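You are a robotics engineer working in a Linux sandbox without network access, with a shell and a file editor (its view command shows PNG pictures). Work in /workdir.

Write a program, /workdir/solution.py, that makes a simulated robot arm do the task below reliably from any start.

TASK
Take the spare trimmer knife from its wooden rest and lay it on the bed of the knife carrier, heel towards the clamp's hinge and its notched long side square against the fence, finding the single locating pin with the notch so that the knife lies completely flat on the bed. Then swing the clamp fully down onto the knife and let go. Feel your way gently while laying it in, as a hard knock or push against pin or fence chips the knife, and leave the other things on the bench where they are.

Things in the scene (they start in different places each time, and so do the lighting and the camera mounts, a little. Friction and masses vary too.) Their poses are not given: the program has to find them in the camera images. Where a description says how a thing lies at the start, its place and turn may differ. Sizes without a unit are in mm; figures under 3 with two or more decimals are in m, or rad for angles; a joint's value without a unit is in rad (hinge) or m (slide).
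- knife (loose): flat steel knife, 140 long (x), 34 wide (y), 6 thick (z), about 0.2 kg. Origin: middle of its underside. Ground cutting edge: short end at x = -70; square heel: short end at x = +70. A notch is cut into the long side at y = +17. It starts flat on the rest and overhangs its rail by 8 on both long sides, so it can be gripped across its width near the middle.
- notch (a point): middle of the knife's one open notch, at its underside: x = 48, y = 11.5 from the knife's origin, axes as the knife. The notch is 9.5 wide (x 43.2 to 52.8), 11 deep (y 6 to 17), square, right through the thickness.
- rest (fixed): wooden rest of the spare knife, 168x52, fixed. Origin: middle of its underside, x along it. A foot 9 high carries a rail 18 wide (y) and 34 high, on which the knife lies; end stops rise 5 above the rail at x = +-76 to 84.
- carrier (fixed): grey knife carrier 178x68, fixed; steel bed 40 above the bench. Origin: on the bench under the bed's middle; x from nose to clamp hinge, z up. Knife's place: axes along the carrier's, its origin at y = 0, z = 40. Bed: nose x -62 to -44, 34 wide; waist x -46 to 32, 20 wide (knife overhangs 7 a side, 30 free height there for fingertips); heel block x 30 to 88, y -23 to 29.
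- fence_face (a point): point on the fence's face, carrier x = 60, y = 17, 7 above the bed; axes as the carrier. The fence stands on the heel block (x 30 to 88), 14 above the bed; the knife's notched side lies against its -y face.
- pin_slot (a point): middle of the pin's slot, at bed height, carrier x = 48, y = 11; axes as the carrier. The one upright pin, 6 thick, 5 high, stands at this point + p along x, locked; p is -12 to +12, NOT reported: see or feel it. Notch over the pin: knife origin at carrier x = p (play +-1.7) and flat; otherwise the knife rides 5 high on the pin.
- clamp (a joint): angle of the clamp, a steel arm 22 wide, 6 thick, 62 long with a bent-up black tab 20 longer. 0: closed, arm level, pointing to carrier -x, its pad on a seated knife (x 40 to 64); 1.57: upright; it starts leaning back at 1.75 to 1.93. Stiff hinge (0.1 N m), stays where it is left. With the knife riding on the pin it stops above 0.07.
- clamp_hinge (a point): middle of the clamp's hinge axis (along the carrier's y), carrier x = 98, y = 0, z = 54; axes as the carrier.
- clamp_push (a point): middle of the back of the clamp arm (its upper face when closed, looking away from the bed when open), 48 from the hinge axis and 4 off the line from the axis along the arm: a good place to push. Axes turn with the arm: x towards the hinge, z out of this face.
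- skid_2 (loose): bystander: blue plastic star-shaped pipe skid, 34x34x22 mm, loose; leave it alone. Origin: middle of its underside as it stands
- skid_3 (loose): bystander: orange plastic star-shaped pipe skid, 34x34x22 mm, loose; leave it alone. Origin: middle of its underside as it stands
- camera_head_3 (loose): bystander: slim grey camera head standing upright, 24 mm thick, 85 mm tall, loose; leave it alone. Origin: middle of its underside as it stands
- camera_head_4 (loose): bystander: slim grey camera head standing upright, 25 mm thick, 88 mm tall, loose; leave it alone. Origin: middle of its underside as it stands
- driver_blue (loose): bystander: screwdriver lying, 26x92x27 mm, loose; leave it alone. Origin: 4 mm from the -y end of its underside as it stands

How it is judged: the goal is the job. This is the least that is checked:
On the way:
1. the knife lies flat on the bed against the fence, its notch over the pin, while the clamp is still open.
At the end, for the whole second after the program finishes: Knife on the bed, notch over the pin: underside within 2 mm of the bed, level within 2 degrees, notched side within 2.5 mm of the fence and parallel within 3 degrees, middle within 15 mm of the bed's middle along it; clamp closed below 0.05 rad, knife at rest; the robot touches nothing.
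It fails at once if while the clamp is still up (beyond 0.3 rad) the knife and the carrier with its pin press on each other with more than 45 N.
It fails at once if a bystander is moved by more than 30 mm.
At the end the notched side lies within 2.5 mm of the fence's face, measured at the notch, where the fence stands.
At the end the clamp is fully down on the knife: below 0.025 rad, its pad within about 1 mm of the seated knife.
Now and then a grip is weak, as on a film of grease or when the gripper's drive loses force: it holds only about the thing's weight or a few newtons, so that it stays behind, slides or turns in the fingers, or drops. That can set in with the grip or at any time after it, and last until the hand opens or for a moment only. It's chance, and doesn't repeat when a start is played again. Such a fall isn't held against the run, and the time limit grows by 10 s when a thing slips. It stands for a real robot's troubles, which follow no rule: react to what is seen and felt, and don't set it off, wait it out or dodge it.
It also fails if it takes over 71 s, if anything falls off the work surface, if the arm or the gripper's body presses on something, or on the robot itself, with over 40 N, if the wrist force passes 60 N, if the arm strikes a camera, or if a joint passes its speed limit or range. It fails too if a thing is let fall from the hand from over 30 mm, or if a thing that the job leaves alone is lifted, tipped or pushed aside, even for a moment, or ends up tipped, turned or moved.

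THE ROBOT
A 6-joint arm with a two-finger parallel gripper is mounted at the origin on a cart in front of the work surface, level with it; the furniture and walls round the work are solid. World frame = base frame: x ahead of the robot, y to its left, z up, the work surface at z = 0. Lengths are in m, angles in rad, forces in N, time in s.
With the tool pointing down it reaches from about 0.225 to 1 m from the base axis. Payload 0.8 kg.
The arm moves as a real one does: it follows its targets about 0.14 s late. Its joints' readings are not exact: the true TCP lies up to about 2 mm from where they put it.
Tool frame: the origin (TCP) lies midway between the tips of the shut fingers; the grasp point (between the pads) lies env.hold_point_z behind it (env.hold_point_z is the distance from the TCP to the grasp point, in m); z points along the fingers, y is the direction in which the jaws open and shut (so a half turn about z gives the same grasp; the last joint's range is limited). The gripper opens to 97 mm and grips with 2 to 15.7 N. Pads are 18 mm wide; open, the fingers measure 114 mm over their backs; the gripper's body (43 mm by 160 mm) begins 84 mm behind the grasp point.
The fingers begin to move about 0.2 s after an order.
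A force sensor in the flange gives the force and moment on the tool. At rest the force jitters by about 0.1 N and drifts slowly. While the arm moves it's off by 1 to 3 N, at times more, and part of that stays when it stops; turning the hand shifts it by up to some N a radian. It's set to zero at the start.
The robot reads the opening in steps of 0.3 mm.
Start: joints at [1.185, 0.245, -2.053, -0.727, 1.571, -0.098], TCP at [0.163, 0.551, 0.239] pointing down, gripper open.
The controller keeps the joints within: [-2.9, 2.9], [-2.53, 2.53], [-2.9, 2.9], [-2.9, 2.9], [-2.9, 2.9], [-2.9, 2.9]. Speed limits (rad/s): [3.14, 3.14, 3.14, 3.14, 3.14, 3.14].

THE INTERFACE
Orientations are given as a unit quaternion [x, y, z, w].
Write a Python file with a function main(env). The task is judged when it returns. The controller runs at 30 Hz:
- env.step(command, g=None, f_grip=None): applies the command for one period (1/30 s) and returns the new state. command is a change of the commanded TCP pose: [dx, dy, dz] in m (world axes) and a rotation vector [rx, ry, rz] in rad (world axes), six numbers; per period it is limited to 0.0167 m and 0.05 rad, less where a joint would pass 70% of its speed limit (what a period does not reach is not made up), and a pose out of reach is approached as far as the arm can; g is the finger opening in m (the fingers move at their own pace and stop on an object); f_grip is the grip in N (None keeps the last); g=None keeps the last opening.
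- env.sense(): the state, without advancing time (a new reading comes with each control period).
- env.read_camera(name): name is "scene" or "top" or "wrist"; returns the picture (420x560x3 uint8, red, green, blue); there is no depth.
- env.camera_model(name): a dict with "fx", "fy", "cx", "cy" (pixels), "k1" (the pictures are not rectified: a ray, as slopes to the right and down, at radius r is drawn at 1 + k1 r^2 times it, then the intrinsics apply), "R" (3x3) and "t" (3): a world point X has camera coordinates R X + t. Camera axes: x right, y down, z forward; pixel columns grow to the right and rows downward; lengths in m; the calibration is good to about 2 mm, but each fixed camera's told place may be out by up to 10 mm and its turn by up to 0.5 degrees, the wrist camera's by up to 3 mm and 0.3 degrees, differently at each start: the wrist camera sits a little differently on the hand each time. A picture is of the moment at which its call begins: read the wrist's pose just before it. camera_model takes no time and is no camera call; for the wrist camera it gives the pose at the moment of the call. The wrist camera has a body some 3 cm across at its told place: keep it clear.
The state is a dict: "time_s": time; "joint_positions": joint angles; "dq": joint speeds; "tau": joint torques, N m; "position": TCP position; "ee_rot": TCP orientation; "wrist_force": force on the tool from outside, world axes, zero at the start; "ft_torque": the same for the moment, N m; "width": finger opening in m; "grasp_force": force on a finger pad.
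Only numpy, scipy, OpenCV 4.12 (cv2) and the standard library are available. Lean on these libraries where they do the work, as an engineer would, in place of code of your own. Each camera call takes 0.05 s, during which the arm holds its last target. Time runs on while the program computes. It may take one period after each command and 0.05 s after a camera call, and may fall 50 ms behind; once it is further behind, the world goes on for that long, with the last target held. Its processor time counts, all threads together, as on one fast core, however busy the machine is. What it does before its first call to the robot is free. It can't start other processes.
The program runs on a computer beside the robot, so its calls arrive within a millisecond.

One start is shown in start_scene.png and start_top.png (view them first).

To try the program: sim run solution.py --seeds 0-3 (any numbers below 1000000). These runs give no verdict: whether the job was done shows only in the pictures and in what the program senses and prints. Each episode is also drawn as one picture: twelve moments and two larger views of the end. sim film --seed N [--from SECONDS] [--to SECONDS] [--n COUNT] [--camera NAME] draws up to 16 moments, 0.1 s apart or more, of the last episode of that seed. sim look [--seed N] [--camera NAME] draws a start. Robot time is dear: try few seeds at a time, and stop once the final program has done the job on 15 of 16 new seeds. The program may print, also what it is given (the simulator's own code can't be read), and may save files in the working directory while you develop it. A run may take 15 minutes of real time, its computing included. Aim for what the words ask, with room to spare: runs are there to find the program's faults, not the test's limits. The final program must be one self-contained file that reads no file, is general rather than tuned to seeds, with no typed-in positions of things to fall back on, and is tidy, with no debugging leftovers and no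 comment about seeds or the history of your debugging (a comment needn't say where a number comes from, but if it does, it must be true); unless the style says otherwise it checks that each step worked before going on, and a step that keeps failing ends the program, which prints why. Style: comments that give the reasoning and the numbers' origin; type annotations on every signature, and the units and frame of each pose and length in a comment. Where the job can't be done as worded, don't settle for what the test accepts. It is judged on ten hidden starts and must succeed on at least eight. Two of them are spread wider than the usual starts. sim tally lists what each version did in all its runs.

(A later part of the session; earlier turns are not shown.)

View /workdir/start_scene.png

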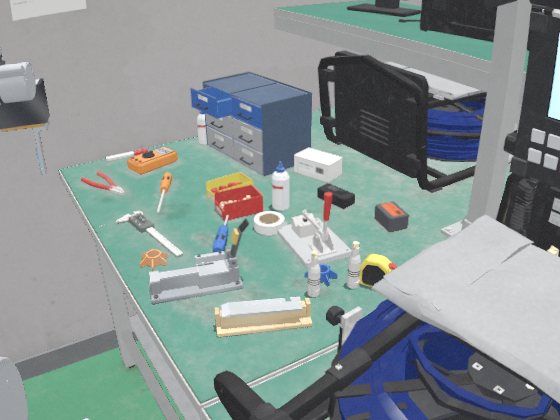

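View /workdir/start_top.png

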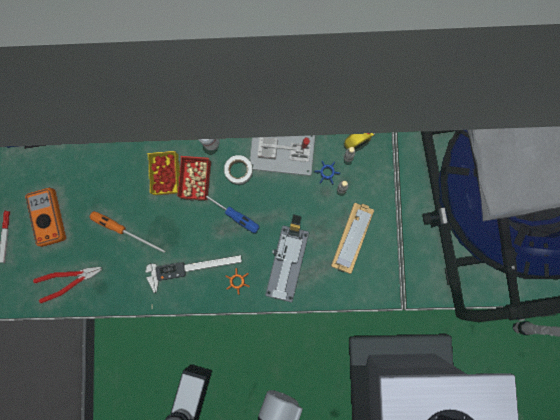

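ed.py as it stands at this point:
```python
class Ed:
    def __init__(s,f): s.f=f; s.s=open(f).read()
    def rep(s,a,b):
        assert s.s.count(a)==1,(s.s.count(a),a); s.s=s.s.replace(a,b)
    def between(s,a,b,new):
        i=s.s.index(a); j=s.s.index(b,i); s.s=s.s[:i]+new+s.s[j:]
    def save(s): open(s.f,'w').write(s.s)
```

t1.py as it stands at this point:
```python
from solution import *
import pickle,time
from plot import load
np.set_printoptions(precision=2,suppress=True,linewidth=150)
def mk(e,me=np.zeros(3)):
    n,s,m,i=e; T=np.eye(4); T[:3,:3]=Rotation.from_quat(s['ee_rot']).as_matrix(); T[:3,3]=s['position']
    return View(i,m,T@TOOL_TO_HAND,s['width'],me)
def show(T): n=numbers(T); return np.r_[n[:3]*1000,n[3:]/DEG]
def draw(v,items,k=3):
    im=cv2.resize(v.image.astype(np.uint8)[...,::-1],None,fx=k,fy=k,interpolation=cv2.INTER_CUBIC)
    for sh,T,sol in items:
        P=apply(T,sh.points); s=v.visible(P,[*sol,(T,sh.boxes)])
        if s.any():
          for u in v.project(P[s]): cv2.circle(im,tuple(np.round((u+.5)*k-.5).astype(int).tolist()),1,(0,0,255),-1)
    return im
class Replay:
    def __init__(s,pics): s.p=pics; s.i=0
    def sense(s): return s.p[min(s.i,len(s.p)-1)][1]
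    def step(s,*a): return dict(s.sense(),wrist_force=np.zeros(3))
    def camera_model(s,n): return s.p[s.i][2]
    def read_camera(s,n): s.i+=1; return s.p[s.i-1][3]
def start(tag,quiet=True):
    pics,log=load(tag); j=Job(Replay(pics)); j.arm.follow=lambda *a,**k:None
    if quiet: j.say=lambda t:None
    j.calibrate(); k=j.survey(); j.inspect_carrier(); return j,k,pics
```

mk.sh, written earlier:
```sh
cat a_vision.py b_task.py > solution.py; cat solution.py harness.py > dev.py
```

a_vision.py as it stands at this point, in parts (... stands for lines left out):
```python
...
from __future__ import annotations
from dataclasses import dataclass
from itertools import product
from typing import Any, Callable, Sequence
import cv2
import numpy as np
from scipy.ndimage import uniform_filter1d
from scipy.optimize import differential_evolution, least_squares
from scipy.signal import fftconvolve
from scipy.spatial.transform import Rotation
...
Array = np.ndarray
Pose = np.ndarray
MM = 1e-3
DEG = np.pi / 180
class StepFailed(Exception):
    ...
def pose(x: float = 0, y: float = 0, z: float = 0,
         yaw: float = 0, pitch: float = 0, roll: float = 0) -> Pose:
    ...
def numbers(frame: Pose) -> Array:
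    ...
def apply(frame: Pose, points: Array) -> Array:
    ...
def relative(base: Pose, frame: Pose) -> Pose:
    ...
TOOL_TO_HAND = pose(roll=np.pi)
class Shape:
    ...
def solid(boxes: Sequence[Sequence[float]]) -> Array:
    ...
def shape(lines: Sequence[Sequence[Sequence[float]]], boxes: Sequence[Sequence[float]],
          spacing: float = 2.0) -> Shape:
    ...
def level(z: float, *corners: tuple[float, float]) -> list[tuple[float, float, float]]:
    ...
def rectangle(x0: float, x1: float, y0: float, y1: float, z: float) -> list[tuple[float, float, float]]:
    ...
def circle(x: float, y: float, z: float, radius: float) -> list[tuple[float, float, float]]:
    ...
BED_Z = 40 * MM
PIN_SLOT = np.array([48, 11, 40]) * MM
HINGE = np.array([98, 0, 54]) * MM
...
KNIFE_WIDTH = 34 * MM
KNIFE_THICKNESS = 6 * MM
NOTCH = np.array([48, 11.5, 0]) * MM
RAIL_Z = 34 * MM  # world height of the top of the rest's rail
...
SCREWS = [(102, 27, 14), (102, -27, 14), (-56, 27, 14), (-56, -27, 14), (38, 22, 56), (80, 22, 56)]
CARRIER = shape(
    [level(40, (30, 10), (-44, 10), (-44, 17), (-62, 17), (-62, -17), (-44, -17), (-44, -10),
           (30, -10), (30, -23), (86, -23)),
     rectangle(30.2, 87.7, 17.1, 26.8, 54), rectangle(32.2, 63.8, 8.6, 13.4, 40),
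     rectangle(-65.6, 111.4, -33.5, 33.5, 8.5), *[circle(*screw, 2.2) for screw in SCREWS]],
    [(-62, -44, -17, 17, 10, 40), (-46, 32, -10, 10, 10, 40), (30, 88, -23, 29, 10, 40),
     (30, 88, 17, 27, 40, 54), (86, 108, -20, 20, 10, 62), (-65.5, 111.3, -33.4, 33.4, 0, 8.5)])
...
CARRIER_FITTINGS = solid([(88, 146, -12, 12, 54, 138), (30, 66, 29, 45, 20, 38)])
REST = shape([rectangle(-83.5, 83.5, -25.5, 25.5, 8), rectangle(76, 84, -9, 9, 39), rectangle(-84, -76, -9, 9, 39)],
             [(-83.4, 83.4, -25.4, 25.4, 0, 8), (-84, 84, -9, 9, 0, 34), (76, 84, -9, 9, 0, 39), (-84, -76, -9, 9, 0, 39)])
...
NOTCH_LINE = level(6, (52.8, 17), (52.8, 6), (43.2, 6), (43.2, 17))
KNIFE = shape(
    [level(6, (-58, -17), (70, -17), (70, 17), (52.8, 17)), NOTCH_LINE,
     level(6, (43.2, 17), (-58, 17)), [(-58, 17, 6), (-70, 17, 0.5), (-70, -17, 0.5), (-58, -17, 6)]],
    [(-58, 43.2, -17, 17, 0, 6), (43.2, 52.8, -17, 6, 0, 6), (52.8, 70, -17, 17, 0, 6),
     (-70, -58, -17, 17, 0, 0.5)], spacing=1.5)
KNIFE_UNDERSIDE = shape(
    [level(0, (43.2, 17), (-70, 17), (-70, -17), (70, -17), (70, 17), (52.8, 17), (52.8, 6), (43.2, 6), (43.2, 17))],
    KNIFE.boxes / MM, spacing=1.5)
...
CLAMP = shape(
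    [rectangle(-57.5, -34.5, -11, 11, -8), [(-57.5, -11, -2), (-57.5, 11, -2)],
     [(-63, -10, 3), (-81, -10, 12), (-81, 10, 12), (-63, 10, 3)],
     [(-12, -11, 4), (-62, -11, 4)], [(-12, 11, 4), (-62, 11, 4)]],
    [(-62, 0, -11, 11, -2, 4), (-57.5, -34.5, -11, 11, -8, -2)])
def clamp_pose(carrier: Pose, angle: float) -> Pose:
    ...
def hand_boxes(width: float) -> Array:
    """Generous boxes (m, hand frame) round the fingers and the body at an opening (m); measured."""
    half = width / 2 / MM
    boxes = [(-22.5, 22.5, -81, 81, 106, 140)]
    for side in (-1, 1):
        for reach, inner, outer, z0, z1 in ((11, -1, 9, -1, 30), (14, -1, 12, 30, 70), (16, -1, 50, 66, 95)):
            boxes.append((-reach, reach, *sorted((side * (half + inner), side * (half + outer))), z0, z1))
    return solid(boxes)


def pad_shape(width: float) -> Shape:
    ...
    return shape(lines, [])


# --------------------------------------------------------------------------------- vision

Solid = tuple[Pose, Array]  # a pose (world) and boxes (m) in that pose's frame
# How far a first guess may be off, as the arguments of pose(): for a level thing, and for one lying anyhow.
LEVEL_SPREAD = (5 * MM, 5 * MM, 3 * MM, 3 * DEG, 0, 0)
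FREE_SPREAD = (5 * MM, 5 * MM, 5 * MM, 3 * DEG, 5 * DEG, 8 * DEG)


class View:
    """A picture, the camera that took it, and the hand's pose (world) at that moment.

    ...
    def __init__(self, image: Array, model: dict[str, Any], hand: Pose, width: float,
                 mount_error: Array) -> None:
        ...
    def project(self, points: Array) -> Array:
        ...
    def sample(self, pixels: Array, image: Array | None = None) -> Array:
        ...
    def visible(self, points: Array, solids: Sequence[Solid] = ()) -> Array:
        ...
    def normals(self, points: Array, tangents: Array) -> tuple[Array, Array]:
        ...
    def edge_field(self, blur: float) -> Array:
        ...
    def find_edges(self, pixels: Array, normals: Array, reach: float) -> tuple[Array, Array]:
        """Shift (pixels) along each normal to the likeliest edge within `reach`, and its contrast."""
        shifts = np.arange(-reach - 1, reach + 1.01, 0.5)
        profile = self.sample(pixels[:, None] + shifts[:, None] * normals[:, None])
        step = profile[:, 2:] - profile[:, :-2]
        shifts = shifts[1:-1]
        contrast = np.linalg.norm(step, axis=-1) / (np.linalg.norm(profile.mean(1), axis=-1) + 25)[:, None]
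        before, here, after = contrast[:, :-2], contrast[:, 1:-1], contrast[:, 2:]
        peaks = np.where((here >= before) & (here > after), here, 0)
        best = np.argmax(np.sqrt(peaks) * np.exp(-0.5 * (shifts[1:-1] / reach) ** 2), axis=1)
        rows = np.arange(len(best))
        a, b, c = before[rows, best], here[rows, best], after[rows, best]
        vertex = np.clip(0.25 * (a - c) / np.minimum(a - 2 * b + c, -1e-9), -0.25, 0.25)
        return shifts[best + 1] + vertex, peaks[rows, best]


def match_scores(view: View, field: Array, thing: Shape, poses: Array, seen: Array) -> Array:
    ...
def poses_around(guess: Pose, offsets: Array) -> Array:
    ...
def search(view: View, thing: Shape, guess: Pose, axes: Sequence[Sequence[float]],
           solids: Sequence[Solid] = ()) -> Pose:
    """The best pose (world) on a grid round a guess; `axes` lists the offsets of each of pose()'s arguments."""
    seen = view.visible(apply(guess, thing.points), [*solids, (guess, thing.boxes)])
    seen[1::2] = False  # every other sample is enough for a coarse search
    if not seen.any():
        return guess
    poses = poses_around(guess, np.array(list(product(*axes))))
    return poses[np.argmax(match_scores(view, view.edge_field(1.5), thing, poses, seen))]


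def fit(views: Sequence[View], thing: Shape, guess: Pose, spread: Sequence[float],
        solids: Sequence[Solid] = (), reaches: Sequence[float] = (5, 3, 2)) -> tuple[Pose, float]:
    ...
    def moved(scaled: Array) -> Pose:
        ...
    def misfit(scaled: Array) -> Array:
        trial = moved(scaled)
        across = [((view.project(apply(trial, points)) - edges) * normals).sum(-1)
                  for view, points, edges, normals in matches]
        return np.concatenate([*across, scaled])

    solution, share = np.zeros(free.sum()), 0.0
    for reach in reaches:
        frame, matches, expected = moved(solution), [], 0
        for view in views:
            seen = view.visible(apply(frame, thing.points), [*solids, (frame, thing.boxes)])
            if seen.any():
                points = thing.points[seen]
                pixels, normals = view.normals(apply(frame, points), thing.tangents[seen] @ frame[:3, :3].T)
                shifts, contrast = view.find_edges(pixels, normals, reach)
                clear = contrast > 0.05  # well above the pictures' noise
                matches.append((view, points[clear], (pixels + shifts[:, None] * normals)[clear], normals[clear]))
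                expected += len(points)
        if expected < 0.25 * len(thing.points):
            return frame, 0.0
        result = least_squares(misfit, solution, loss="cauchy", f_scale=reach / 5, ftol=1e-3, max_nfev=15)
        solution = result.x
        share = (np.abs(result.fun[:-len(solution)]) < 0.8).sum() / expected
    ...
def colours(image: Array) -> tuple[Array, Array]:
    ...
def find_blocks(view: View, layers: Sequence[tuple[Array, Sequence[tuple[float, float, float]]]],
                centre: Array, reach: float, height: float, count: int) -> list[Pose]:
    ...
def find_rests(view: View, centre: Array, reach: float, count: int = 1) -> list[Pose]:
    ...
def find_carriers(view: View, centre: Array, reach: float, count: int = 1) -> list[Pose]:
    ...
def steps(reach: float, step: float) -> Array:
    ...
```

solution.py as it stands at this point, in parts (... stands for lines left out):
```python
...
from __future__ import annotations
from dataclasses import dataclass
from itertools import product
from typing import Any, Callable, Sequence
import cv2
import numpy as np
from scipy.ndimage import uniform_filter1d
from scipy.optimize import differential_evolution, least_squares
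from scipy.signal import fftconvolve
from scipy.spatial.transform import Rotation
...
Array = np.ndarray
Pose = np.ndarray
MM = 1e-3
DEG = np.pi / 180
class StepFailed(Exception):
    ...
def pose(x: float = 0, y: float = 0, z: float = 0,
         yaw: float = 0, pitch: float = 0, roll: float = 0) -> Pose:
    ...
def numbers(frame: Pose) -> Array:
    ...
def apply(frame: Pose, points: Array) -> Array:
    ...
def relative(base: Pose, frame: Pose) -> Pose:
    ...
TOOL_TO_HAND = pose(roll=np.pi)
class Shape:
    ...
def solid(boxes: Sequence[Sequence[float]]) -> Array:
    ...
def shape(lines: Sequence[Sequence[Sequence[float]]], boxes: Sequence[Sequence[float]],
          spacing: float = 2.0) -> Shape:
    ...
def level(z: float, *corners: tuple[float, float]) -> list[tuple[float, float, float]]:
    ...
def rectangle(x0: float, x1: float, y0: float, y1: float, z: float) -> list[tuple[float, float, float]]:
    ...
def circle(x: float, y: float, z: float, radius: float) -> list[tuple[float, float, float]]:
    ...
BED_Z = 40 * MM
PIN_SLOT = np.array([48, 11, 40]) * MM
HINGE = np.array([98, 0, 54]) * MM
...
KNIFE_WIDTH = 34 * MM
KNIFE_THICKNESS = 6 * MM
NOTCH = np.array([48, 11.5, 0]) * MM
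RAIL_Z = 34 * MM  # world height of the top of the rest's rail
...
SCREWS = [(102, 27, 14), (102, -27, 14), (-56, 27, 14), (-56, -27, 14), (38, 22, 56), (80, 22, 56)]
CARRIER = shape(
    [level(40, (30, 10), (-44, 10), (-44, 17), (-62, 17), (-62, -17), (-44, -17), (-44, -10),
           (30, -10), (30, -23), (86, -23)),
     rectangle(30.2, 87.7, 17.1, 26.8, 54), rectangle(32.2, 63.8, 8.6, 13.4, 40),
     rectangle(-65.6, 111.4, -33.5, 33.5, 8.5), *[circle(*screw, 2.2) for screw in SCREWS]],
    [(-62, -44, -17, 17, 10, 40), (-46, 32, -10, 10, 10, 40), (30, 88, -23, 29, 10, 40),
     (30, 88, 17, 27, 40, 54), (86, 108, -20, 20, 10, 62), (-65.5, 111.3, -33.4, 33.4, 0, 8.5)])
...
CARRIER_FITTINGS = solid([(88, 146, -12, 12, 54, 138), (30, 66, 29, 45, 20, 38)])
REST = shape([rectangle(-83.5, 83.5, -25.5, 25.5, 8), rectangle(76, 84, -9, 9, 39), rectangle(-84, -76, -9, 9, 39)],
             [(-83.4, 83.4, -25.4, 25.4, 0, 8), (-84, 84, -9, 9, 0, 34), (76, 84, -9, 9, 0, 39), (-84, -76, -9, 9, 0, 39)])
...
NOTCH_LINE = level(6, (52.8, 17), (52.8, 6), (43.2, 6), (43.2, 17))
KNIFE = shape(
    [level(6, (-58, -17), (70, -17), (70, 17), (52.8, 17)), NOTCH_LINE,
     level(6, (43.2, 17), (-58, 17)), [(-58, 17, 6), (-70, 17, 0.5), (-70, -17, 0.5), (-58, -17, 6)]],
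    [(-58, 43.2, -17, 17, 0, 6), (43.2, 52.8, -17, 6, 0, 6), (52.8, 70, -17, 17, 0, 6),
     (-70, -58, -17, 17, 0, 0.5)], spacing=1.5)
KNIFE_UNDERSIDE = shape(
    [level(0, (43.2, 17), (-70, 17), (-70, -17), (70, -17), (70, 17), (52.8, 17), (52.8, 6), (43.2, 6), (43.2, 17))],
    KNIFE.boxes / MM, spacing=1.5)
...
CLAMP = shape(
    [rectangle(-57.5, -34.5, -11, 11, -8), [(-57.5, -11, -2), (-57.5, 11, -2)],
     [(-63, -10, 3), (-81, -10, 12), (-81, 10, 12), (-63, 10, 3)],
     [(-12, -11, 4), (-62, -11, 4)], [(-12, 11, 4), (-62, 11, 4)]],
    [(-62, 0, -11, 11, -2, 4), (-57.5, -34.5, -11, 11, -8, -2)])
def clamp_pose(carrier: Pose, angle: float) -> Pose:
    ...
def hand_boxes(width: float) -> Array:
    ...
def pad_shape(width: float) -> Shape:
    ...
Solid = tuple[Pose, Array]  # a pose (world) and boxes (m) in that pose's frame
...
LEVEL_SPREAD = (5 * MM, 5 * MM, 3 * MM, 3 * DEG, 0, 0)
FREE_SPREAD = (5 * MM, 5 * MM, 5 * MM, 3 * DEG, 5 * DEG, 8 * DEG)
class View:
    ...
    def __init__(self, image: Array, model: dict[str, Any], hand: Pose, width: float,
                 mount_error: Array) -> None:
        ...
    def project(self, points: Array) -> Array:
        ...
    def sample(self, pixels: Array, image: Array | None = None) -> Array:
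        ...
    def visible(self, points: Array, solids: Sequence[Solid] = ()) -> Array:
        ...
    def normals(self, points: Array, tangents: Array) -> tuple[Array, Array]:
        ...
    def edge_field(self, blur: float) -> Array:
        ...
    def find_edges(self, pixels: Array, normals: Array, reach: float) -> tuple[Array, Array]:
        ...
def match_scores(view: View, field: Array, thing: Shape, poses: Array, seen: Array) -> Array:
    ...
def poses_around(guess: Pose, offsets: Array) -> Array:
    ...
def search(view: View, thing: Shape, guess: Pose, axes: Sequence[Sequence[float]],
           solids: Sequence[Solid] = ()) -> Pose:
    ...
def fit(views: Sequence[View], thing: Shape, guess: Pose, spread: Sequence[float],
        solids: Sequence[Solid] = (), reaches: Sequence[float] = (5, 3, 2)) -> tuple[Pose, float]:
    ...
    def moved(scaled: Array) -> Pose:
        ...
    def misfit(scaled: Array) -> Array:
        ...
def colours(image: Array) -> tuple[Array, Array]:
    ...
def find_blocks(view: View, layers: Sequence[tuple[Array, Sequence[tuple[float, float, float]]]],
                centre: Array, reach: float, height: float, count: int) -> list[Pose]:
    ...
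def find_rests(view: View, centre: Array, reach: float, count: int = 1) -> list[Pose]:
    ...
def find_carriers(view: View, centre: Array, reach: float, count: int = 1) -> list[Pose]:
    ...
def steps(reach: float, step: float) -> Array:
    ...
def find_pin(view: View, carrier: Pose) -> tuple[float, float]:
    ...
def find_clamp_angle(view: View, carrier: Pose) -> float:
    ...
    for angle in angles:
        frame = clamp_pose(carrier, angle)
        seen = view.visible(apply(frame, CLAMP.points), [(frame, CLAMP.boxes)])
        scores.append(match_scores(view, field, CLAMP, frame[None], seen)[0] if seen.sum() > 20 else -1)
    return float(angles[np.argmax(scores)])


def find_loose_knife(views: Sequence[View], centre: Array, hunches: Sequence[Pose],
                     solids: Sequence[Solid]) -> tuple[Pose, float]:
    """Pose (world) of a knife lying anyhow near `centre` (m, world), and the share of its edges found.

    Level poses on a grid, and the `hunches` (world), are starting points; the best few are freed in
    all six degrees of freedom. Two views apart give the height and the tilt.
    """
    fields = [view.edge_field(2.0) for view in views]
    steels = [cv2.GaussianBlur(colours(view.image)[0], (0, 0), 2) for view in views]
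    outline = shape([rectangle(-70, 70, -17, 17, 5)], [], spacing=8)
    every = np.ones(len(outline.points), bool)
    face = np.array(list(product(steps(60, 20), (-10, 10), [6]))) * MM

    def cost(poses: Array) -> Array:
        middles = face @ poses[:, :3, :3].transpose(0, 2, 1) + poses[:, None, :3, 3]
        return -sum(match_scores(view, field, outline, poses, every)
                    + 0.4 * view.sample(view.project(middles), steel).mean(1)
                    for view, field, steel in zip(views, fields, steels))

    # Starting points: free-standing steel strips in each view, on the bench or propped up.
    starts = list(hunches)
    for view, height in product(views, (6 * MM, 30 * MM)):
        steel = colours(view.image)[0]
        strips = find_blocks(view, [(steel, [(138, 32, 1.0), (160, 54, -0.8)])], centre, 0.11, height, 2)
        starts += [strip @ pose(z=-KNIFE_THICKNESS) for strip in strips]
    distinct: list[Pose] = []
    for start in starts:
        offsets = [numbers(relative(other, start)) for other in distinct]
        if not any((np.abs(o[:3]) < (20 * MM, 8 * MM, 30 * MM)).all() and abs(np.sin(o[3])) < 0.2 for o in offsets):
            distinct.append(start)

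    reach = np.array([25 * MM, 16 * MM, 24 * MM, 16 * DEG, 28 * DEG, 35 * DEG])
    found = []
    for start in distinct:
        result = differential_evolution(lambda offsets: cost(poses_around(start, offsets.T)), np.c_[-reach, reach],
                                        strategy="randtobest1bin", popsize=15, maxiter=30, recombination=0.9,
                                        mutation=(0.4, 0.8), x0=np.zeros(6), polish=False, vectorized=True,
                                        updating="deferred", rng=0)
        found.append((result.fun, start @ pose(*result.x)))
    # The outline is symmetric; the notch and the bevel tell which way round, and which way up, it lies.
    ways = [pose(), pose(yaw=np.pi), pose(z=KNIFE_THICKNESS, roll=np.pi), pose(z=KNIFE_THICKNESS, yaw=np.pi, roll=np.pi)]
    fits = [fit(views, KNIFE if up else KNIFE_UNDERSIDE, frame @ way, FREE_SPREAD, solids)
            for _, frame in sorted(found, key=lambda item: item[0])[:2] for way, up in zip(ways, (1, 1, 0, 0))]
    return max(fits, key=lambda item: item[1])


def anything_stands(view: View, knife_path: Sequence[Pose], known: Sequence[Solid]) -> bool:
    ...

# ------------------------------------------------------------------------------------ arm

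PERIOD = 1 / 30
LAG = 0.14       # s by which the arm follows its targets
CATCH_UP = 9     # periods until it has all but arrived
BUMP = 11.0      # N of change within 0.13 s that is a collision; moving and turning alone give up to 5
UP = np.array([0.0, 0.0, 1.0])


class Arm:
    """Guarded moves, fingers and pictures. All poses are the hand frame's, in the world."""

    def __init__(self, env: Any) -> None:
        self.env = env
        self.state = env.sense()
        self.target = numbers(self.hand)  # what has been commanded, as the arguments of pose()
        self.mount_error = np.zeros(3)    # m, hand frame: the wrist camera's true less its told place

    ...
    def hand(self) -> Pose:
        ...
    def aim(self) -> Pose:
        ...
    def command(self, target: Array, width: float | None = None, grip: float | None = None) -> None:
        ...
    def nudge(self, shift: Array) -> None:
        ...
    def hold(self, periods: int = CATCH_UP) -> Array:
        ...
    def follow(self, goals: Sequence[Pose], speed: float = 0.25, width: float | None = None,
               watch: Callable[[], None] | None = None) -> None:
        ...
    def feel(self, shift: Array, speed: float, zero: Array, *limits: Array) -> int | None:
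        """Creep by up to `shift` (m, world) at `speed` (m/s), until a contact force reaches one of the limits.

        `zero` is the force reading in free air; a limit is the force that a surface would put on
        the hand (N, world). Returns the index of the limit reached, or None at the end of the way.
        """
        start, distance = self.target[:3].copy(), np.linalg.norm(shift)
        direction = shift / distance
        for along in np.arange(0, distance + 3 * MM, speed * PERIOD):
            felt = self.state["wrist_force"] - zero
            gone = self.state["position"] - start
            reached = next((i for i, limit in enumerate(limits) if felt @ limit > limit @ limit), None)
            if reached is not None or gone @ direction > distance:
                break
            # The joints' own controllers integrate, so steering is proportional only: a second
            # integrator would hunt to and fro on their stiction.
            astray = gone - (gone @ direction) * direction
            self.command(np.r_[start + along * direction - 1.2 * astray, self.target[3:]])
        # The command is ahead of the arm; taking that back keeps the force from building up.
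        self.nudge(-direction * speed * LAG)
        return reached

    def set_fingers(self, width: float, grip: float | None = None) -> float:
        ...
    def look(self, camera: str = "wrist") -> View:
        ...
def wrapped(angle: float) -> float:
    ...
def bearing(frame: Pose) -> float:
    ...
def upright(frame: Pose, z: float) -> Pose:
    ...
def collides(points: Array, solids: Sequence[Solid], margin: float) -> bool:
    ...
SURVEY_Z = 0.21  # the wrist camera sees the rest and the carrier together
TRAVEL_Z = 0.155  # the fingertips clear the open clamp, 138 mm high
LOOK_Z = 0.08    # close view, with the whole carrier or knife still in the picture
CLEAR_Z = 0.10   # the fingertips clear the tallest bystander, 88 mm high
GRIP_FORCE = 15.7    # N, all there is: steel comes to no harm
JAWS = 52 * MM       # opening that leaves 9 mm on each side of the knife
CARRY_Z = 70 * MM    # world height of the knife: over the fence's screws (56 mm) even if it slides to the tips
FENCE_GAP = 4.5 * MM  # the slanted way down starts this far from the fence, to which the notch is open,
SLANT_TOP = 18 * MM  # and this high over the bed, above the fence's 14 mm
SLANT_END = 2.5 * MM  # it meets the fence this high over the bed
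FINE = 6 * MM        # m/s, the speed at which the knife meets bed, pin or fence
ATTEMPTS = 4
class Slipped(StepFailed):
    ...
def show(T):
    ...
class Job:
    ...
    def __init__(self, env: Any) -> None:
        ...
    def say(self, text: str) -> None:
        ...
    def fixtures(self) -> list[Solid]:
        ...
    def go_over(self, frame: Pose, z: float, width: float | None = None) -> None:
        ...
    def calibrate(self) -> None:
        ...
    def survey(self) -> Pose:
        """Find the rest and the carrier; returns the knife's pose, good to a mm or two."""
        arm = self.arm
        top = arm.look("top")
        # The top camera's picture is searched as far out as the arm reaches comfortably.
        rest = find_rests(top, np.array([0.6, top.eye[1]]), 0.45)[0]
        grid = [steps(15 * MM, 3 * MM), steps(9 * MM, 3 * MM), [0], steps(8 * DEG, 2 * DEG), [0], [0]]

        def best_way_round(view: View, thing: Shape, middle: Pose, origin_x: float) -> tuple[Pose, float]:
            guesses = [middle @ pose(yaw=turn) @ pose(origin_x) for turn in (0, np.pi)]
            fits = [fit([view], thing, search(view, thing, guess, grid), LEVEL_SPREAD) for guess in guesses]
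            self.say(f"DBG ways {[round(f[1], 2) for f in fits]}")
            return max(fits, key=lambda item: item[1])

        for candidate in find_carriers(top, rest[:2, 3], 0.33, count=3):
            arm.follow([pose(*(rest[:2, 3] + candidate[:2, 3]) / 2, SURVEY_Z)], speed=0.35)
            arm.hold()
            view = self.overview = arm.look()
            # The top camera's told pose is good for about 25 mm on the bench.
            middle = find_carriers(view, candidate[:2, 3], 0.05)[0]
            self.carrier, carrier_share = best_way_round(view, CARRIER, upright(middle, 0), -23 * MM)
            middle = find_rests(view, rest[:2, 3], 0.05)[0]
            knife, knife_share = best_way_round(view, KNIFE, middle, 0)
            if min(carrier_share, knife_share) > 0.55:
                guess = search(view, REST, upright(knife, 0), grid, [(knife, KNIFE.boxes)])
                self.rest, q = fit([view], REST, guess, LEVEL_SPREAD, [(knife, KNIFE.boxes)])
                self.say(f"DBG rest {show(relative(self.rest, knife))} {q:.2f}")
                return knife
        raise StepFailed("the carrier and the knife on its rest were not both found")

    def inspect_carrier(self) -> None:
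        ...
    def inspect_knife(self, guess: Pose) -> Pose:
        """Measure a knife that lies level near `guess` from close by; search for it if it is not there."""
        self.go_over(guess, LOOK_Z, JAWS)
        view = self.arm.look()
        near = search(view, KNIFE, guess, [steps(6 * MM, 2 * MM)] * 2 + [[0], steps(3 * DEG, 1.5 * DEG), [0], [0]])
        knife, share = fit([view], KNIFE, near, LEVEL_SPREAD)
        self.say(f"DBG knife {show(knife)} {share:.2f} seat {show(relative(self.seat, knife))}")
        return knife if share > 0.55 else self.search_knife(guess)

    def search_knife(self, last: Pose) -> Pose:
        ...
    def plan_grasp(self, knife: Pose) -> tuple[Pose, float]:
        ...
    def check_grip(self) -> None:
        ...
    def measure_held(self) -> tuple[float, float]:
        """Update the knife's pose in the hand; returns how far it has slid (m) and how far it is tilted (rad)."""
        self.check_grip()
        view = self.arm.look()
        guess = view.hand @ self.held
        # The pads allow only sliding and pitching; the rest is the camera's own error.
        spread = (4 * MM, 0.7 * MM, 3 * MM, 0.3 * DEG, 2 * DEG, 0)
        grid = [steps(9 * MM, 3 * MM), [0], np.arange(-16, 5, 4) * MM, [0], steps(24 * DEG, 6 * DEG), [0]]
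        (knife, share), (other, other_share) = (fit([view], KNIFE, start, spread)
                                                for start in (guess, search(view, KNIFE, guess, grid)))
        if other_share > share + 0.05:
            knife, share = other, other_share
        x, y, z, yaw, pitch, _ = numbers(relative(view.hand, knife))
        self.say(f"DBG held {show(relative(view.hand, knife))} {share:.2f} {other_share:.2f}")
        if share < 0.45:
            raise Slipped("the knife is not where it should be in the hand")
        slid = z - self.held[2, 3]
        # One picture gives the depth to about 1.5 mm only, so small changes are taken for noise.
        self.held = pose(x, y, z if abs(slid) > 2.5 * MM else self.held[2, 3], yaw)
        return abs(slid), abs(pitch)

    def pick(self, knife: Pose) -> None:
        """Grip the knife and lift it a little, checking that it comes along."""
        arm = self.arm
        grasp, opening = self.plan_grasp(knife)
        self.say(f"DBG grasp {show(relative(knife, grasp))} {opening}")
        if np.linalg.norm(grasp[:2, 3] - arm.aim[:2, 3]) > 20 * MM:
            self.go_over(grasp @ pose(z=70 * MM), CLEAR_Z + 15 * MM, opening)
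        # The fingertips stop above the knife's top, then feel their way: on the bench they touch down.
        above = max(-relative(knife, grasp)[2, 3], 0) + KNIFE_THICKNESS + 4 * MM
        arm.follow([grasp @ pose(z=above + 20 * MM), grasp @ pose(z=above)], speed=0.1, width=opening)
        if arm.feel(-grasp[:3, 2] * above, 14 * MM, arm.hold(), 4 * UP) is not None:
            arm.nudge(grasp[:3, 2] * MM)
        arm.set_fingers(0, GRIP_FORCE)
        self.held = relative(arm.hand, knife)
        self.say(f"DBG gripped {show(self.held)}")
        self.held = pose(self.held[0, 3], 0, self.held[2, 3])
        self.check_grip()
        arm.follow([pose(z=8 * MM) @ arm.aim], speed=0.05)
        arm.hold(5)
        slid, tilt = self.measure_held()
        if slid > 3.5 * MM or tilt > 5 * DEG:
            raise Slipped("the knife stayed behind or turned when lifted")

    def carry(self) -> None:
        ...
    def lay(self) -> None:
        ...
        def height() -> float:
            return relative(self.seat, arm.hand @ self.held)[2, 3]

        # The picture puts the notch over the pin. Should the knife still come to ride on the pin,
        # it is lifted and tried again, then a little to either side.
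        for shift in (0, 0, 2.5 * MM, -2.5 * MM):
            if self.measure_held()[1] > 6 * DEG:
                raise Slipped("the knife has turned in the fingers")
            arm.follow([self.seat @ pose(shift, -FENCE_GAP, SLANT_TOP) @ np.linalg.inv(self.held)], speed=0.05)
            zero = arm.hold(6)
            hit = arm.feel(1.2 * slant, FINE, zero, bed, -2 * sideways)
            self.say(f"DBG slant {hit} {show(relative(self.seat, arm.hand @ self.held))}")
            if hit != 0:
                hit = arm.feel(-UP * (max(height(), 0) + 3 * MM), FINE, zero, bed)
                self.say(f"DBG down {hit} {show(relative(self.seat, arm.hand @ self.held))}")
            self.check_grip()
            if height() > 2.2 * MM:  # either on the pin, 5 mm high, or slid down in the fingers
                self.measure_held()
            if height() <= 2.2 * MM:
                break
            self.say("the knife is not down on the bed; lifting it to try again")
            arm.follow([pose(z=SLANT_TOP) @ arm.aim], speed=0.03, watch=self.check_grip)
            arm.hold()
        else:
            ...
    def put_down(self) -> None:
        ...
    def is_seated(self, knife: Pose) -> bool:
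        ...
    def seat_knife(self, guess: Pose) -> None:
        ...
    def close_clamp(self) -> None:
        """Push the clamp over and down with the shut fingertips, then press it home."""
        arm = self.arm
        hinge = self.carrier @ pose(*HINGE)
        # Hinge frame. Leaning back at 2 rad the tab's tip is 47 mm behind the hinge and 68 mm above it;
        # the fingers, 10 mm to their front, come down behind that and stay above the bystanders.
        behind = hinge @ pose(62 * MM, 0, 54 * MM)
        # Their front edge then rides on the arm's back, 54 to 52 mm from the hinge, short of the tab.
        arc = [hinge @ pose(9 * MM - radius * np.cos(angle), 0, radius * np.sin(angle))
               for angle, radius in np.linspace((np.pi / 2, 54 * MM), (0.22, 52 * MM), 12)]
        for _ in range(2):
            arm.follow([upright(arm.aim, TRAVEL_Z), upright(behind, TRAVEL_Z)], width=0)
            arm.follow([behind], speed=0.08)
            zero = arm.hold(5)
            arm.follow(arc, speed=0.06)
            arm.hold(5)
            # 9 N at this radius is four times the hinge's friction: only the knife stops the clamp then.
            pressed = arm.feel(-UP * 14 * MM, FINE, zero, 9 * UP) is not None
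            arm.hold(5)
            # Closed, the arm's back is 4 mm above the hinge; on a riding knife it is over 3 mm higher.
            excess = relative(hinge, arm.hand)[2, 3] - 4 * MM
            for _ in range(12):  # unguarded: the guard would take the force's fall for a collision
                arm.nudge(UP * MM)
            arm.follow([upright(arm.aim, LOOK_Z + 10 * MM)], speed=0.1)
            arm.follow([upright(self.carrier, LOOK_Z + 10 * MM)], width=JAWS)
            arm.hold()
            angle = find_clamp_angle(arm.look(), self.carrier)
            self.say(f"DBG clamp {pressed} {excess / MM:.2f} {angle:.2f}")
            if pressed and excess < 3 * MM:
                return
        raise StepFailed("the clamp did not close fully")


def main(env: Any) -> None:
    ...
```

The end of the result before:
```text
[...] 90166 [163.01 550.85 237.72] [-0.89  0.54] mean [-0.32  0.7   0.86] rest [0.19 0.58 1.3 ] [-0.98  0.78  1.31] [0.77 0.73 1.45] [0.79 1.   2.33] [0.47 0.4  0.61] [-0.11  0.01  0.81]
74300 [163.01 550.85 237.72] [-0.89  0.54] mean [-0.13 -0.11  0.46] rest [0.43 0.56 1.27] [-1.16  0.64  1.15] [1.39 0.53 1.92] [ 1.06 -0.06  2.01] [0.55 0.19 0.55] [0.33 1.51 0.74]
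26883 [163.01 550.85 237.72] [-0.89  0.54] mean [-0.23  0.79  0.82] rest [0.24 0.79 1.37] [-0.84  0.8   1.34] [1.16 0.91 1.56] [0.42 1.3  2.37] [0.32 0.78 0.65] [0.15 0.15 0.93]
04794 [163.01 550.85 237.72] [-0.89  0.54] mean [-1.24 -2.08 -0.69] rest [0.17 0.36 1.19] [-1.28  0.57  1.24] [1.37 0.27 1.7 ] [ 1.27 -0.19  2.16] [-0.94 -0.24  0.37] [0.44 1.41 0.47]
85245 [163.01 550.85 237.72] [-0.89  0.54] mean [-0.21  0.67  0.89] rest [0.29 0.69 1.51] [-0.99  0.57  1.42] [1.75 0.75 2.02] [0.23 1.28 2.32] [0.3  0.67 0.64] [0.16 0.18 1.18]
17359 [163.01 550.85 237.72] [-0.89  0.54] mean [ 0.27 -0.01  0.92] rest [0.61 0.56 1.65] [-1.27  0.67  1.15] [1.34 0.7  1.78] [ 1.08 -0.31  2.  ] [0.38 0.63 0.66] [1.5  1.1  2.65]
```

```bash
cd /workdir; python3 - <<'E'
from ed import *
e=Ed('a_vision.py')
e.rep("""        best = np.argmax(np.sqrt(peaks) * np.exp(-0.5 * (shifts[1:-1] / reach) ** 2), axis=1)
""","""        # Among clear edges the nearest wins: a stronger one close by is often a shadow's or the background's.
        best = np.argmax(np.tanh(peaks / 0.1) * np.exp(-0.5 * (shifts[1:-1] / reach) ** 2), axis=1)
""")
e.rep("""        result = least_squares(misfit, solution, loss="cauchy", f_scale=reach / 5, ftol=1e-3, max_nfev=15)
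""","""        result = least_squares(misfit, solution, bounds=(-2.5, 2.5), loss="cauchy", f_scale=reach / 5,
                               ftol=1e-3, max_nfev=15)
""")
e.rep("< 0.8).sum() / expected","< 0.7).sum() / expected")
e.rep("LEVEL_SPREAD = (5 * MM, 5 * MM, 3 * MM, 3 * DEG, 0, 0)","LEVEL_SPREAD = (5 * MM, 5 * MM, 1.2 * MM, 3 * DEG, 0, 0)")
e.rep("(-22.5, 22.5, -81, 81, 106, 140)","(-22.5, 22.5, -81, 81, 103, 140)")
e.rep("""           solids: Sequence[Solid] = ()) -> Pose:""","""           solids: Sequence[Solid] = (), blur: float = 1.5) -> Pose:""")
e.rep("view.edge_field(1.5), thing","view.edge_field(blur), thing")
e.save()
e=Ed('b_task.py')
e.rep("""        self.target = numbers(self.hand)  # what has been commanded, as the arguments of pose()
""","""        # What has been commanded, as the arguments of pose(); at first it points straight down.
        self.target = np.r_[self.state["position"] + START_SAG, numbers(self.hand)[3], 0, 0]
""")
e.rep("UP = np.array([0.0, 0.0, 1.0])\n","UP = np.array([0.0, 0.0, 1.0])\nSTART_SAG = np.array([0.25, 0.55, 0.95]) * MM  # world: commanded less measured TCP before the first move (measured)\n")
e.rep("""            # The joints' own controllers integrate, so steering is proportional only: a second
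            # integrator would hunt to and fro on their stiction.
            astray = gone - (gone @ direction) * direction
            self.command(np.r_[start + along * direction - 1.2 * astray, self.target[3:]])
""","""            # No steering: the joints' own controllers remove a lasting error, and a second loop
            # round them hunts to and fro on their stiction.
            self.command(np.r_[start + along * direction, self.target[3:]])
""")
e.rep('''    def feel(''','''    def lift_off(self, height: float) -> None:
        """Rise slowly by `height` (m) out of a contact, whose fading force follow() would take for a collision."""
        for _ in range(round(height / MM)):
            self.nudge(UP * MM)
        self.hold(6)

    def feel(''')
e.rep("""        arm.follow([pose(z=8 * MM) @ arm.aim], speed=0.05)
        arm.hold(5)
""","""        arm.lift_off(8 * MM)  # clear of the rest's end stops and of the pin
""")
e.rep("""            arm.follow([pose(z=SLANT_TOP) @ arm.aim], speed=0.03, watch=self.check_grip)
            arm.hold()
""","""            arm.lift_off(SLANT_TOP)
""")
e.rep("""            for _ in range(12):  # unguarded: the guard would take the force's fall for a collision
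                arm.nudge(UP * MM)
""","""            arm.lift_off(8 * MM)
""")
e.rep("""        spread = (4 * MM, 0.7 * MM, 3 * MM, 0.3 * DEG, 2 * DEG, 0)
        grid = [steps(9 * MM, 3 * MM), [0], np.arange(-16, 5, 4) * MM, [0], steps(24 * DEG, 6 * DEG), [0]]
        (knife, share), (other, other_share) = (fit([view], KNIFE, start, spread)
                                                for start in (guess, search(view, KNIFE, guess, grid)))
        if other_share > share + 0.05:
""","""        spread = (2 * MM, 0.2 * MM, 2 * MM, 0.1 * DEG, 1.5 * DEG, 0)
        grid = [steps(6 * MM, 1.5 * MM), [0], np.arange(-16, 5, 2) * MM, [0], steps(20 * DEG, 2.5 * DEG), [0]]
        (knife, share), (other, other_share) = (fit([view], KNIFE, start, spread, reaches=(2.5, 2, 1.5))
                                                for start in (guess, search(view, KNIFE, guess, grid, blur=1.0)))
        if other_share > share + 0.05:  # it has moved only if the picture clearly says so
""")
e.between("        def best_way_round(","        for candidate in",'''        def both_ways(view: View, thing: Shape, middle: Pose, origin_x: float) -> list[tuple[Pose, float]]:
            guesses = [middle @ pose(yaw=turn) @ pose(origin_x) for turn in (0, np.pi)]
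            return [fit([view], thing, search(view, thing, guess, grid), LEVEL_SPREAD) for guess in guesses]

''')
e.rep("""            arm.follow([pose(*(rest[:2, 3] + candidate[:2, 3]) / 2, SURVEY_Z)], speed=0.35)
""","""            # Drawn back 30 mm, the hand does not hide the things' near ends behind its fingers.
            arm.follow([pose(*(rest[:2, 3] + candidate[:2, 3]) / 2, SURVEY_Z) @ pose(-30 * MM)], speed=0.35)
""")
e.rep("""            self.carrier, carrier_share = best_way_round(view, CARRIER, upright(middle, 0), -23 * MM)
""","""            self.carrier, carrier_share = max(both_ways(view, CARRIER, upright(middle, 0), -23 * MM),
                                              key=lambda item: item[1])
""")
e.rep("""            knife, knife_share = best_way_round(view, KNIFE, middle, 0)
""","""            knife, knife_share = max(both_ways(view, KNIFE, middle, 0),
                                     key=lambda item: item[1] + 0.5 * notch_shows(view, item[0]))
            self.say(f"DBG survey {carrier_share:.2f} {knife_share:.2f} {notch_shows(view, knife):.2f}")
""")
e.rep('''def find_loose_knife(''','''def notch_shows(view: View, knife: Pose) -> float:
    """The share of the notch's opening that does not look like steel, for a knife's pose (world)."""
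    opening = NOTCH + np.array(list(product(steps(3, 1.5), steps(4, 2), [6]))) * MM
    return 1 - float(view.sample(view.project(apply(knife, opening))[None], colours(view.image)[0]).mean())


def find_loose_knife(''')
e.rep("knife, share = fit([view], KNIFE, near, LEVEL_SPREAD)","knife, share = fit([view], KNIFE, near, LEVEL_SPREAD, reaches=(4, 3, 2))")
e.save()
E
sh mk.sh; cat > t8.py <<'E'
from t1 import *
for tag in ('10184','90166','74300','26883','04794','85245','17359'):
    j,k,pics=start(tag,False); a=j.arm; print(tag)
    if tag=='04794': continue
    k=j.inspect_knife(k)
    a.state=pics[5][1]; j.held=pose(relative(a.hand,k)[0,3],0,.0147)
    t=time.process_time(); j.measure_held(); print(time.process_time()-t)
    if tag!='74300': j.measure_held()
    if tag=='10184': j.measure_held()
    if tag!='74300': j.inspect_knife(j.seat)
E
python3 t8.py | grep -v -e mount -e rest
```

```text
  2.0 s  DBG survey 0.79 0.91 1.00
  3.9 s  DBG carrier [407.42, 222.83, -0.57, -16.16, 0.0, 0.0] 0.83 pin -11.35 5.9
10184
  5.8 s  DBG knife [488.99, 349.1, 33.81, 10.91, 0.0, 0.0] 0.92 seat [54.55, 143.99, -5.62, 27.07, 0.0, 0.0]
 10.0 s  DBG held [0.46, 0.06, 14.0, 0.06, 0.34, 0.0] 0.97 0.96
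0.09262282300000013
 12.4 s  DBG held [0.5, 0.02, 13.52, -0.03, 1.04, -0.0] 0.88 0.88
 16.2 s  DBG held [0.41, 0.05, 14.12, 0.04, 0.17, -0.0] 0.81 0.80
 18.4 s  DBG knife [395.29, 225.45, 39.43, -16.09, 0.0, 0.0] 0.81 seat [-1.03, -0.85, -0.0, 0.07, 0.0, 0.0]
  2.1 s  DBG survey 0.89 0.98 1.00
  4.0 s  DBG carrier [483.12, 344.11, -0.86, 5.32, 0.0, 0.0] 0.84 pin 7.70 2.9
90166
  6.1 s  DBG knife [535.24, 161.85, 33.58, 3.68, 0.0, 0.0] 0.94 seat [27.3, -186.3, -5.56, -1.64, 0.0, 0.0]
 10.3 s  DBG held [-0.89, -0.01, 13.2, -0.04, 0.73, 0.0] 0.98 0.97
0.10339004800000051
 12.1 s  DBG held [-1.12, -0.04, 12.87, -0.02, 0.58, -0.0] 0.85 0.86
 17.8 s  DBG knife [492.61, 345.5, 40.85, 5.08, 0.0, 0.0] 0.68 seat [1.88, 0.51, 1.71, -0.23, 0.0, 0.0]
  2.2 s  DBG survey 0.89 0.97 1.00
  4.0 s  DBG carrier [413.92, 179.47, -0.68, -13.84, 0.0, 0.0] 0.84 pin 3.90 9.7
74300
  6.0 s  DBG knife [459.23, 312.92, 33.86, -39.53, 0.0, 0.0] 0.89 seat [8.18, 140.42, -5.46, -25.69, 0.0, 0.0]
 10.1 s  DBG held [-0.13, 0.02, 11.13, 0.0, -1.28, -0.0] 0.97 0.97
0.25837122999999984
  2.3 s  DBG survey 0.86 0.76 1.00
  4.1 s  DBG carrier [489.11, 351.41, -0.92, 3.27, 0.0, 0.0] 0.78 pin 2.10 5.2
26883
  6.0 s  DBG knife [487.8, 217.31, 33.62, -3.03, 0.0, 0.0] 0.91 seat [-11.06, -133.8, -5.46, -6.3, 0.0, 0.0]
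 10.1 s  DBG held [-0.94, -0.06, 13.52, -0.01, 0.09, 0.0] 0.92 0.78
0.11528589899999986
 11.7 s  DBG held [-1.01, -0.06, 13.56, -0.03, 0.36, 0.0] 0.94 0.94
 17.7 s  DBG knife [491.18, 351.55, 40.48, 3.62, 0.0, 0.0] 0.72 seat [-0.03, 0.03, 1.4, 0.35, 0.0, 0.0]
  2.3 s  DBG survey 0.86 0.96 1.00
  4.2 s  DBG carrier [448.54, 191.98, -1.39, -13.84, 0.0, 0.0] 0.76 pin 7.10 4.4
04794
  2.1 s  DBG survey 0.86 0.98 0.99
  3.9 s  DBG carrier [467.29, 407.78, -1.57, -7.15, 0.0, 0.0] 0.78 pin 11.55 6.6
85245
  5.8 s  DBG knife [459.63, 276.48, 33.69, -20.49, 0.0, 0.0] 0.86 seat [-2.81, -131.23, -4.74, -13.34, 0.0, 0.0]
 10.0 s  DBG held [-0.55, -0.06, 13.31, 0.02, -0.0, 0.0] 0.97 0.69
0.10189084499999979
 11.5 s  DBG held [-0.55, -0.24, 12.33, 0.15, -0.76, 0.0] 0.95 0.95
 17.3 s  DBG knife [477.63, 406.04, 36.43, -7.02, 0.0, 0.0] 0.68 seat [-1.07, -0.44, -1.99, 0.13, 0.0, 0.0]
  2.1 s  DBG survey 0.80 0.92 1.00
  3.7 s  DBG carrier [393.01, 173.02, -1.98, -3.89, 0.0, 0.0] 0.78 pin 11.80 6.8
17359
  5.5 s  DBG knife [465.63, 257.23, 33.37, -8.95, 0.0, 0.0] 0.88 seat [54.94, 88.94, -4.65, -5.06, 0.0, 0.0]
  9.7 s  DBG held [-0.62, -0.07, 13.37, -0.09, 0.96, 0.0] 0.94 0.94
0.10868442399999978
 11.7 s  DBG held [-0.86, -0.11, 13.13, -0.1, 0.82, 0.0] 0.95 0.95
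 17.2 s  DBG knife [403.66, 172.94, 41.02, -4.13, 0.0, 0.0] 0.66 seat [-1.18, 0.65, 3.0, -0.25, 0.0, 0.0]
```

```bash
cd /workdir; cat > t9.py <<'E'
from t1 import *
for tag in ('10184','90166','74300','26883','04794','85245','17359'):
    j,k,pics=start(tag); j.say=print; j.search_knife=lambda g:None; j.arm.env.i=3; j.inspect_knife(j.seat)
E
python3 t9.py; sim run dev.py --seeds 1,2,4,7,8,9 | grep -v -e 'DBG mount' -e 'DBG rest' -e 'DBG grasp' -e drawn -e printed
```

```text
DBG knife [400.15, 218.31, 38.56, -14.53, 0.0, 0.0] 0.19 seat [5.62, -6.37, -0.87, 1.63, 0.0, 0.0]
DBG knife [498.56, 338.9, 42.14, 7.69, 0.0, 0.0] 0.19 seat [7.19, -6.61, 3.0, 2.37, 0.0, 0.0]
DBG knife [418.82, 171.42, 36.61, -12.61, 0.0, 0.0] 0.26 seat [2.78, -6.64, -2.71, 1.23, 0.0, 0.0]
DBG knife [497.39, 351.9, 39.2, 3.52, 0.0, 0.0] 0.31 seat [6.2, 0.02, 0.12, 0.25, 0.0, 0.0]
DBG knife [456.72, 183.11, 41.57, -11.46, 0.0, 0.0] 0.30 seat [2.97, -6.66, 2.96, 2.38, 0.0, 0.0]
DBG knife [481.17, 399.54, 41.43, -4.97, 0.0, 0.0] 0.24 seat [3.25, -6.45, 3.0, 2.17, 0.0, 0.0]
DBG knife [407.73, 165.7, 41.02, -1.74, 0.0, 0.0] 0.27 seat [3.37, -6.3, 3.0, 2.14, 0.0, 0.0]
seed 1: ran (27.92 s, 0.81 s of it while the program computed)
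  peaks (forces smoothed over 0.04 s; joint_speed as a share of its limit): {'wrist_N': 15.31, 'joint_speed': 0.21}
    tag 90166
      2.1 s  DBG survey 0.92 0.99 0.98
      4.1 s  DBG carrier [483.1, 344.11, -0.77, 5.32, 0.0, 0.0] 0.84 pin 7.70 2.9
      6.2 s  DBG knife [535.44, 161.85, 33.67, 3.67, 0.0, 0.0] 0.89 seat [27.52, -186.33, -5.56, -1.65, 0.0, 0.0]
      9.6 s  DBG gripped [0.39, 0.23, 15.03, -0.0, -0.05, 0.01]
     10.1 s  DBG held [0.49, -0.0, 13.94, -0.06, 0.58, -0.0] 0.96 0.97
     10.1 s  DBG carry at 0.070
     12.1 s  DBG held [0.51, -0.04, 13.79, -0.05, 0.58, 0.0] 0.82 0.82
     16.0 s  DBG slant 1 [-0.05, -0.33, 1.19, -0.05, 0.01, -0.05]
     16.4 s  DBG down 0 [0.28, -0.28, 0.36, -0.05, -0.09, -0.04]
     17.9 s  DBG knife [491.39, 345.12, 40.51, 5.5, 0.0, 0.0] 0.71 seat [0.65, 0.23, 1.28, 0.18, 0.0, 0.0]
     26.6 s  DBG clamp True 0.78 0.04
     26.6 s  done: the knife is seated and the clamp is down
seed 2: ran (27.45 s, 0.6 s of it while the program computed)
  peaks (forces smoothed over 0.04 s; joint_speed as a share of its limit): {'wrist_N': 11.54, 'joint_speed': 0.35}
    tag 74300
      2.0 s  DBG survey 0.91 0.99 1.00
      3.9 s  DBG carrier [413.92, 179.47, -0.69, -13.84, 0.0, 0.0] 0.82 pin 3.90 9.7
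      5.8 s  DBG knife [459.26, 312.94, 34.06, -39.58, 0.0, 0.0] 0.90 seat [8.2, 140.44, -5.24, -25.74, 0.0, 0.0]
      9.2 s  DBG gripped [0.31, 0.33, 15.01, -0.02, -0.02, 0.04]
      9.7 s  DBG held [0.26, 0.02, 13.62, 0.13, -0.81, 0.0] 0.94 0.94
      9.7 s  DBG carry at 0.115
     12.1 s  DBG held [0.06, 0.08, 13.55, 0.03, -0.45, 0.0] 0.89 0.89
     16.1 s  DBG slant 0 [0.04, 0.2, 0.88, -0.02, -0.04, -0.01]
     17.6 s  DBG knife [417.79, 178.86, 39.76, -13.94, 0.0, 0.0] 0.84 seat [-0.0, 0.34, 0.46, -0.1, 0.0, 0.0]
     26.1 s  DBG clamp True 0.91 0.04
     26.1 s  done: the knife is seated and the clamp is down
seed 4: ran (27.29 s, 0.64 s of it while the program computed)
  peaks (forces smoothed over 0.04 s; joint_speed as a share of its limit): {'wrist_N': 11.99, 'joint_speed': 0.28}
    tag 04794
      2.1 s  DBG survey 0.86 0.57 1.00
      4.0 s  DBG carrier [448.5, 192.0, -1.22, -13.87, 0.0, 0.0] 0.70 pin 7.15 4.4
      5.9 s  DBG knife [444.49, 334.06, 34.0, -28.4, 0.0, 0.0] 0.83 seat [-45.1, 136.96, -4.78, -14.53, 0.0, 0.0]
      9.3 s  DBG gripped [0.15, 0.4, 15.01, 0.01, -0.03, 0.04]
      9.8 s  DBG held [-0.02, -0.03, 12.8, 0.1, 0.02, 0.0] 0.97 0.96
      9.8 s  DBG carry at 0.070
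     11.4 s  DBG held [-0.1, -0.11, 12.49, 0.1, 0.14, -0.0] 0.89 0.90
     15.1 s  DBG slant 1 [-0.11, -0.36, 1.99, -0.04, 0.02, -0.04]
     15.9 s  DBG down 0 [0.09, -0.32, -1.22, -0.04, -0.06, -0.01]
     16.0 s  DBG fence 0 [0.13, -0.31, -1.23, -0.04, -0.07, -0.01]
     17.4 s  DBG knife [455.69, 190.56, 40.04, -13.66, 0.0, 0.0] 0.76 seat [0.17, 0.33, 1.26, 0.21, 0.0, 0.0]
     25.9 s  DBG clamp True 1.38 0.04
     25.9 s  done: the knife is seated and the clamp is down
seed 7: ran (28.36 s, 0.97 s of it while the program computed)
  peaks (forces smoothed over 0.04 s; joint_speed as a share of its limit): {'wrist_N': 15.86, 'joint_speed': 0.33}
    tag 18374
      2.6 s  DBG survey 0.87 0.99 1.00
      4.4 s  DBG carrier [466.67, 414.79, -1.35, -8.87, 0.0, 0.0] 0.79 pin -1.15 6.2
      6.7 s  DBG knife [559.36, 217.63, 33.78, 20.84, 0.0, 0.0] 0.83 seat [123.13, -180.52, -4.86, 29.7, 0.0, 0.0]
     10.1 s  DBG gripped [0.41, 0.09, 15.03, -0.0, -0.05, -0.01]
     10.5 s  DBG held [0.41, -0.0, 13.18, -0.07, 0.29, 0.0] 0.94 0.94
     10.5 s  DBG carry at 0.070
     12.8 s  DBG held [0.28, -0.08, 13.23, -0.03, 0.57, -0.0] 0.97 0.96
     16.9 s  DBG slant 0 [0.04, -0.12, 1.07, -0.06, -0.01, -0.02]
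     18.3 s  DBG knife [465.58, 414.87, 39.6, -9.27, 0.0, 0.0] 0.66 seat [0.07, -0.09, 0.95, -0.4, 0.0, 0.0]
     27.0 s  DBG clamp True 1.35 0.04
     27.0 s  done: the knife is seated and the clamp is down
seed 8: ran (27.12 s, 0.64 s of it while the program computed)
  peaks (forces smoothed over 0.04 s; joint_speed as a share of its limit): {'wrist_N': 10.65, 'joint_speed': 0.25}
    tag 24567
      2.0 s  DBG survey 0.80 0.88 1.00
      3.9 s  DBG carrier [418.41, 215.47, -0.98, 10.22, 0.0, 0.0] 0.75 pin -7.40 6.6
      5.8 s  DBG knife [444.17, 365.65, 33.51, 6.86, 0.0, 0.0] 0.94 seat [59.39, 143.23, -5.52, -3.36, 0.0, 0.0]
      9.2 s  DBG gripped [0.4, 0.21, 15.03, -0.0, -0.05, 0.02]
      9.7 s  DBG held [0.5, -0.15, 13.75, 0.01, -0.26, 0.0] 0.97 0.97
      9.7 s  DBG carry at 0.070
     11.6 s  DBG held [0.36, -0.16, 13.73, 0.02, -0.24, 0.0] 0.93 0.93
     15.7 s  DBG slant 0 [0.2, 0.21, 0.65, -0.05, -0.08, -0.03]
     17.1 s  DBG knife [411.4, 214.48, 39.8, 10.29, 0.0, 0.0] 0.81 seat [0.33, 0.27, 0.78, 0.07, 0.0, 0.0]
     25.7 s  DBG clamp True 1.15 0.02
     25.7 s  done: the knife is seated and the clamp is down
seed 9: ran (26.42 s, 0.33 s of it while the program computed)
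  peaks (forces smoothed over 0.04 s; joint_speed as a share of its limit): {'wrist_N': 15.0, 'joint_speed': 0.29}
    tag 16621
      2.0 s  DBG survey 0.86 0.95 0.97
      3.6 s  DBG carrier [494.87, 347.46, -1.85, 9.87, 0.0, 0.0] 0.78 pin 8.10 2.9
      5.5 s  DBG knife [444.23, 211.17, 33.25, 28.72, 0.0, 0.0] 0.93 seat [-81.34, -125.6, -4.9, 18.85, 0.0, 0.0]
      8.9 s  DBG gripped [1.11, -0.17, 15.23, -0.0, -0.12, -0.02]
      9.4 s  DBG held [0.97, -0.06, 14.26, -0.1, 0.07, 0.0] 0.93 0.93
      9.4 s  DBG carry at 0.070
     11.0 s  DBG held [0.82, -0.3, 13.02, -0.01, -0.51, -0.0] 0.87 0.85
     15.1 s  DBG slant 0 [0.15, -0.16, 0.89, -0.06, -0.04, -0.03]
     16.5 s  DBG knife [503.19, 348.77, 38.92, 9.46, 0.0, 0.0] 0.72 seat [0.32, -0.14, 0.77, -0.4, 0.0, 0.0]
     25.1 s  DBG clamp True 1.85 0.02
     25.1 s  done: the knife is seated and the clamp is down
6 run
```

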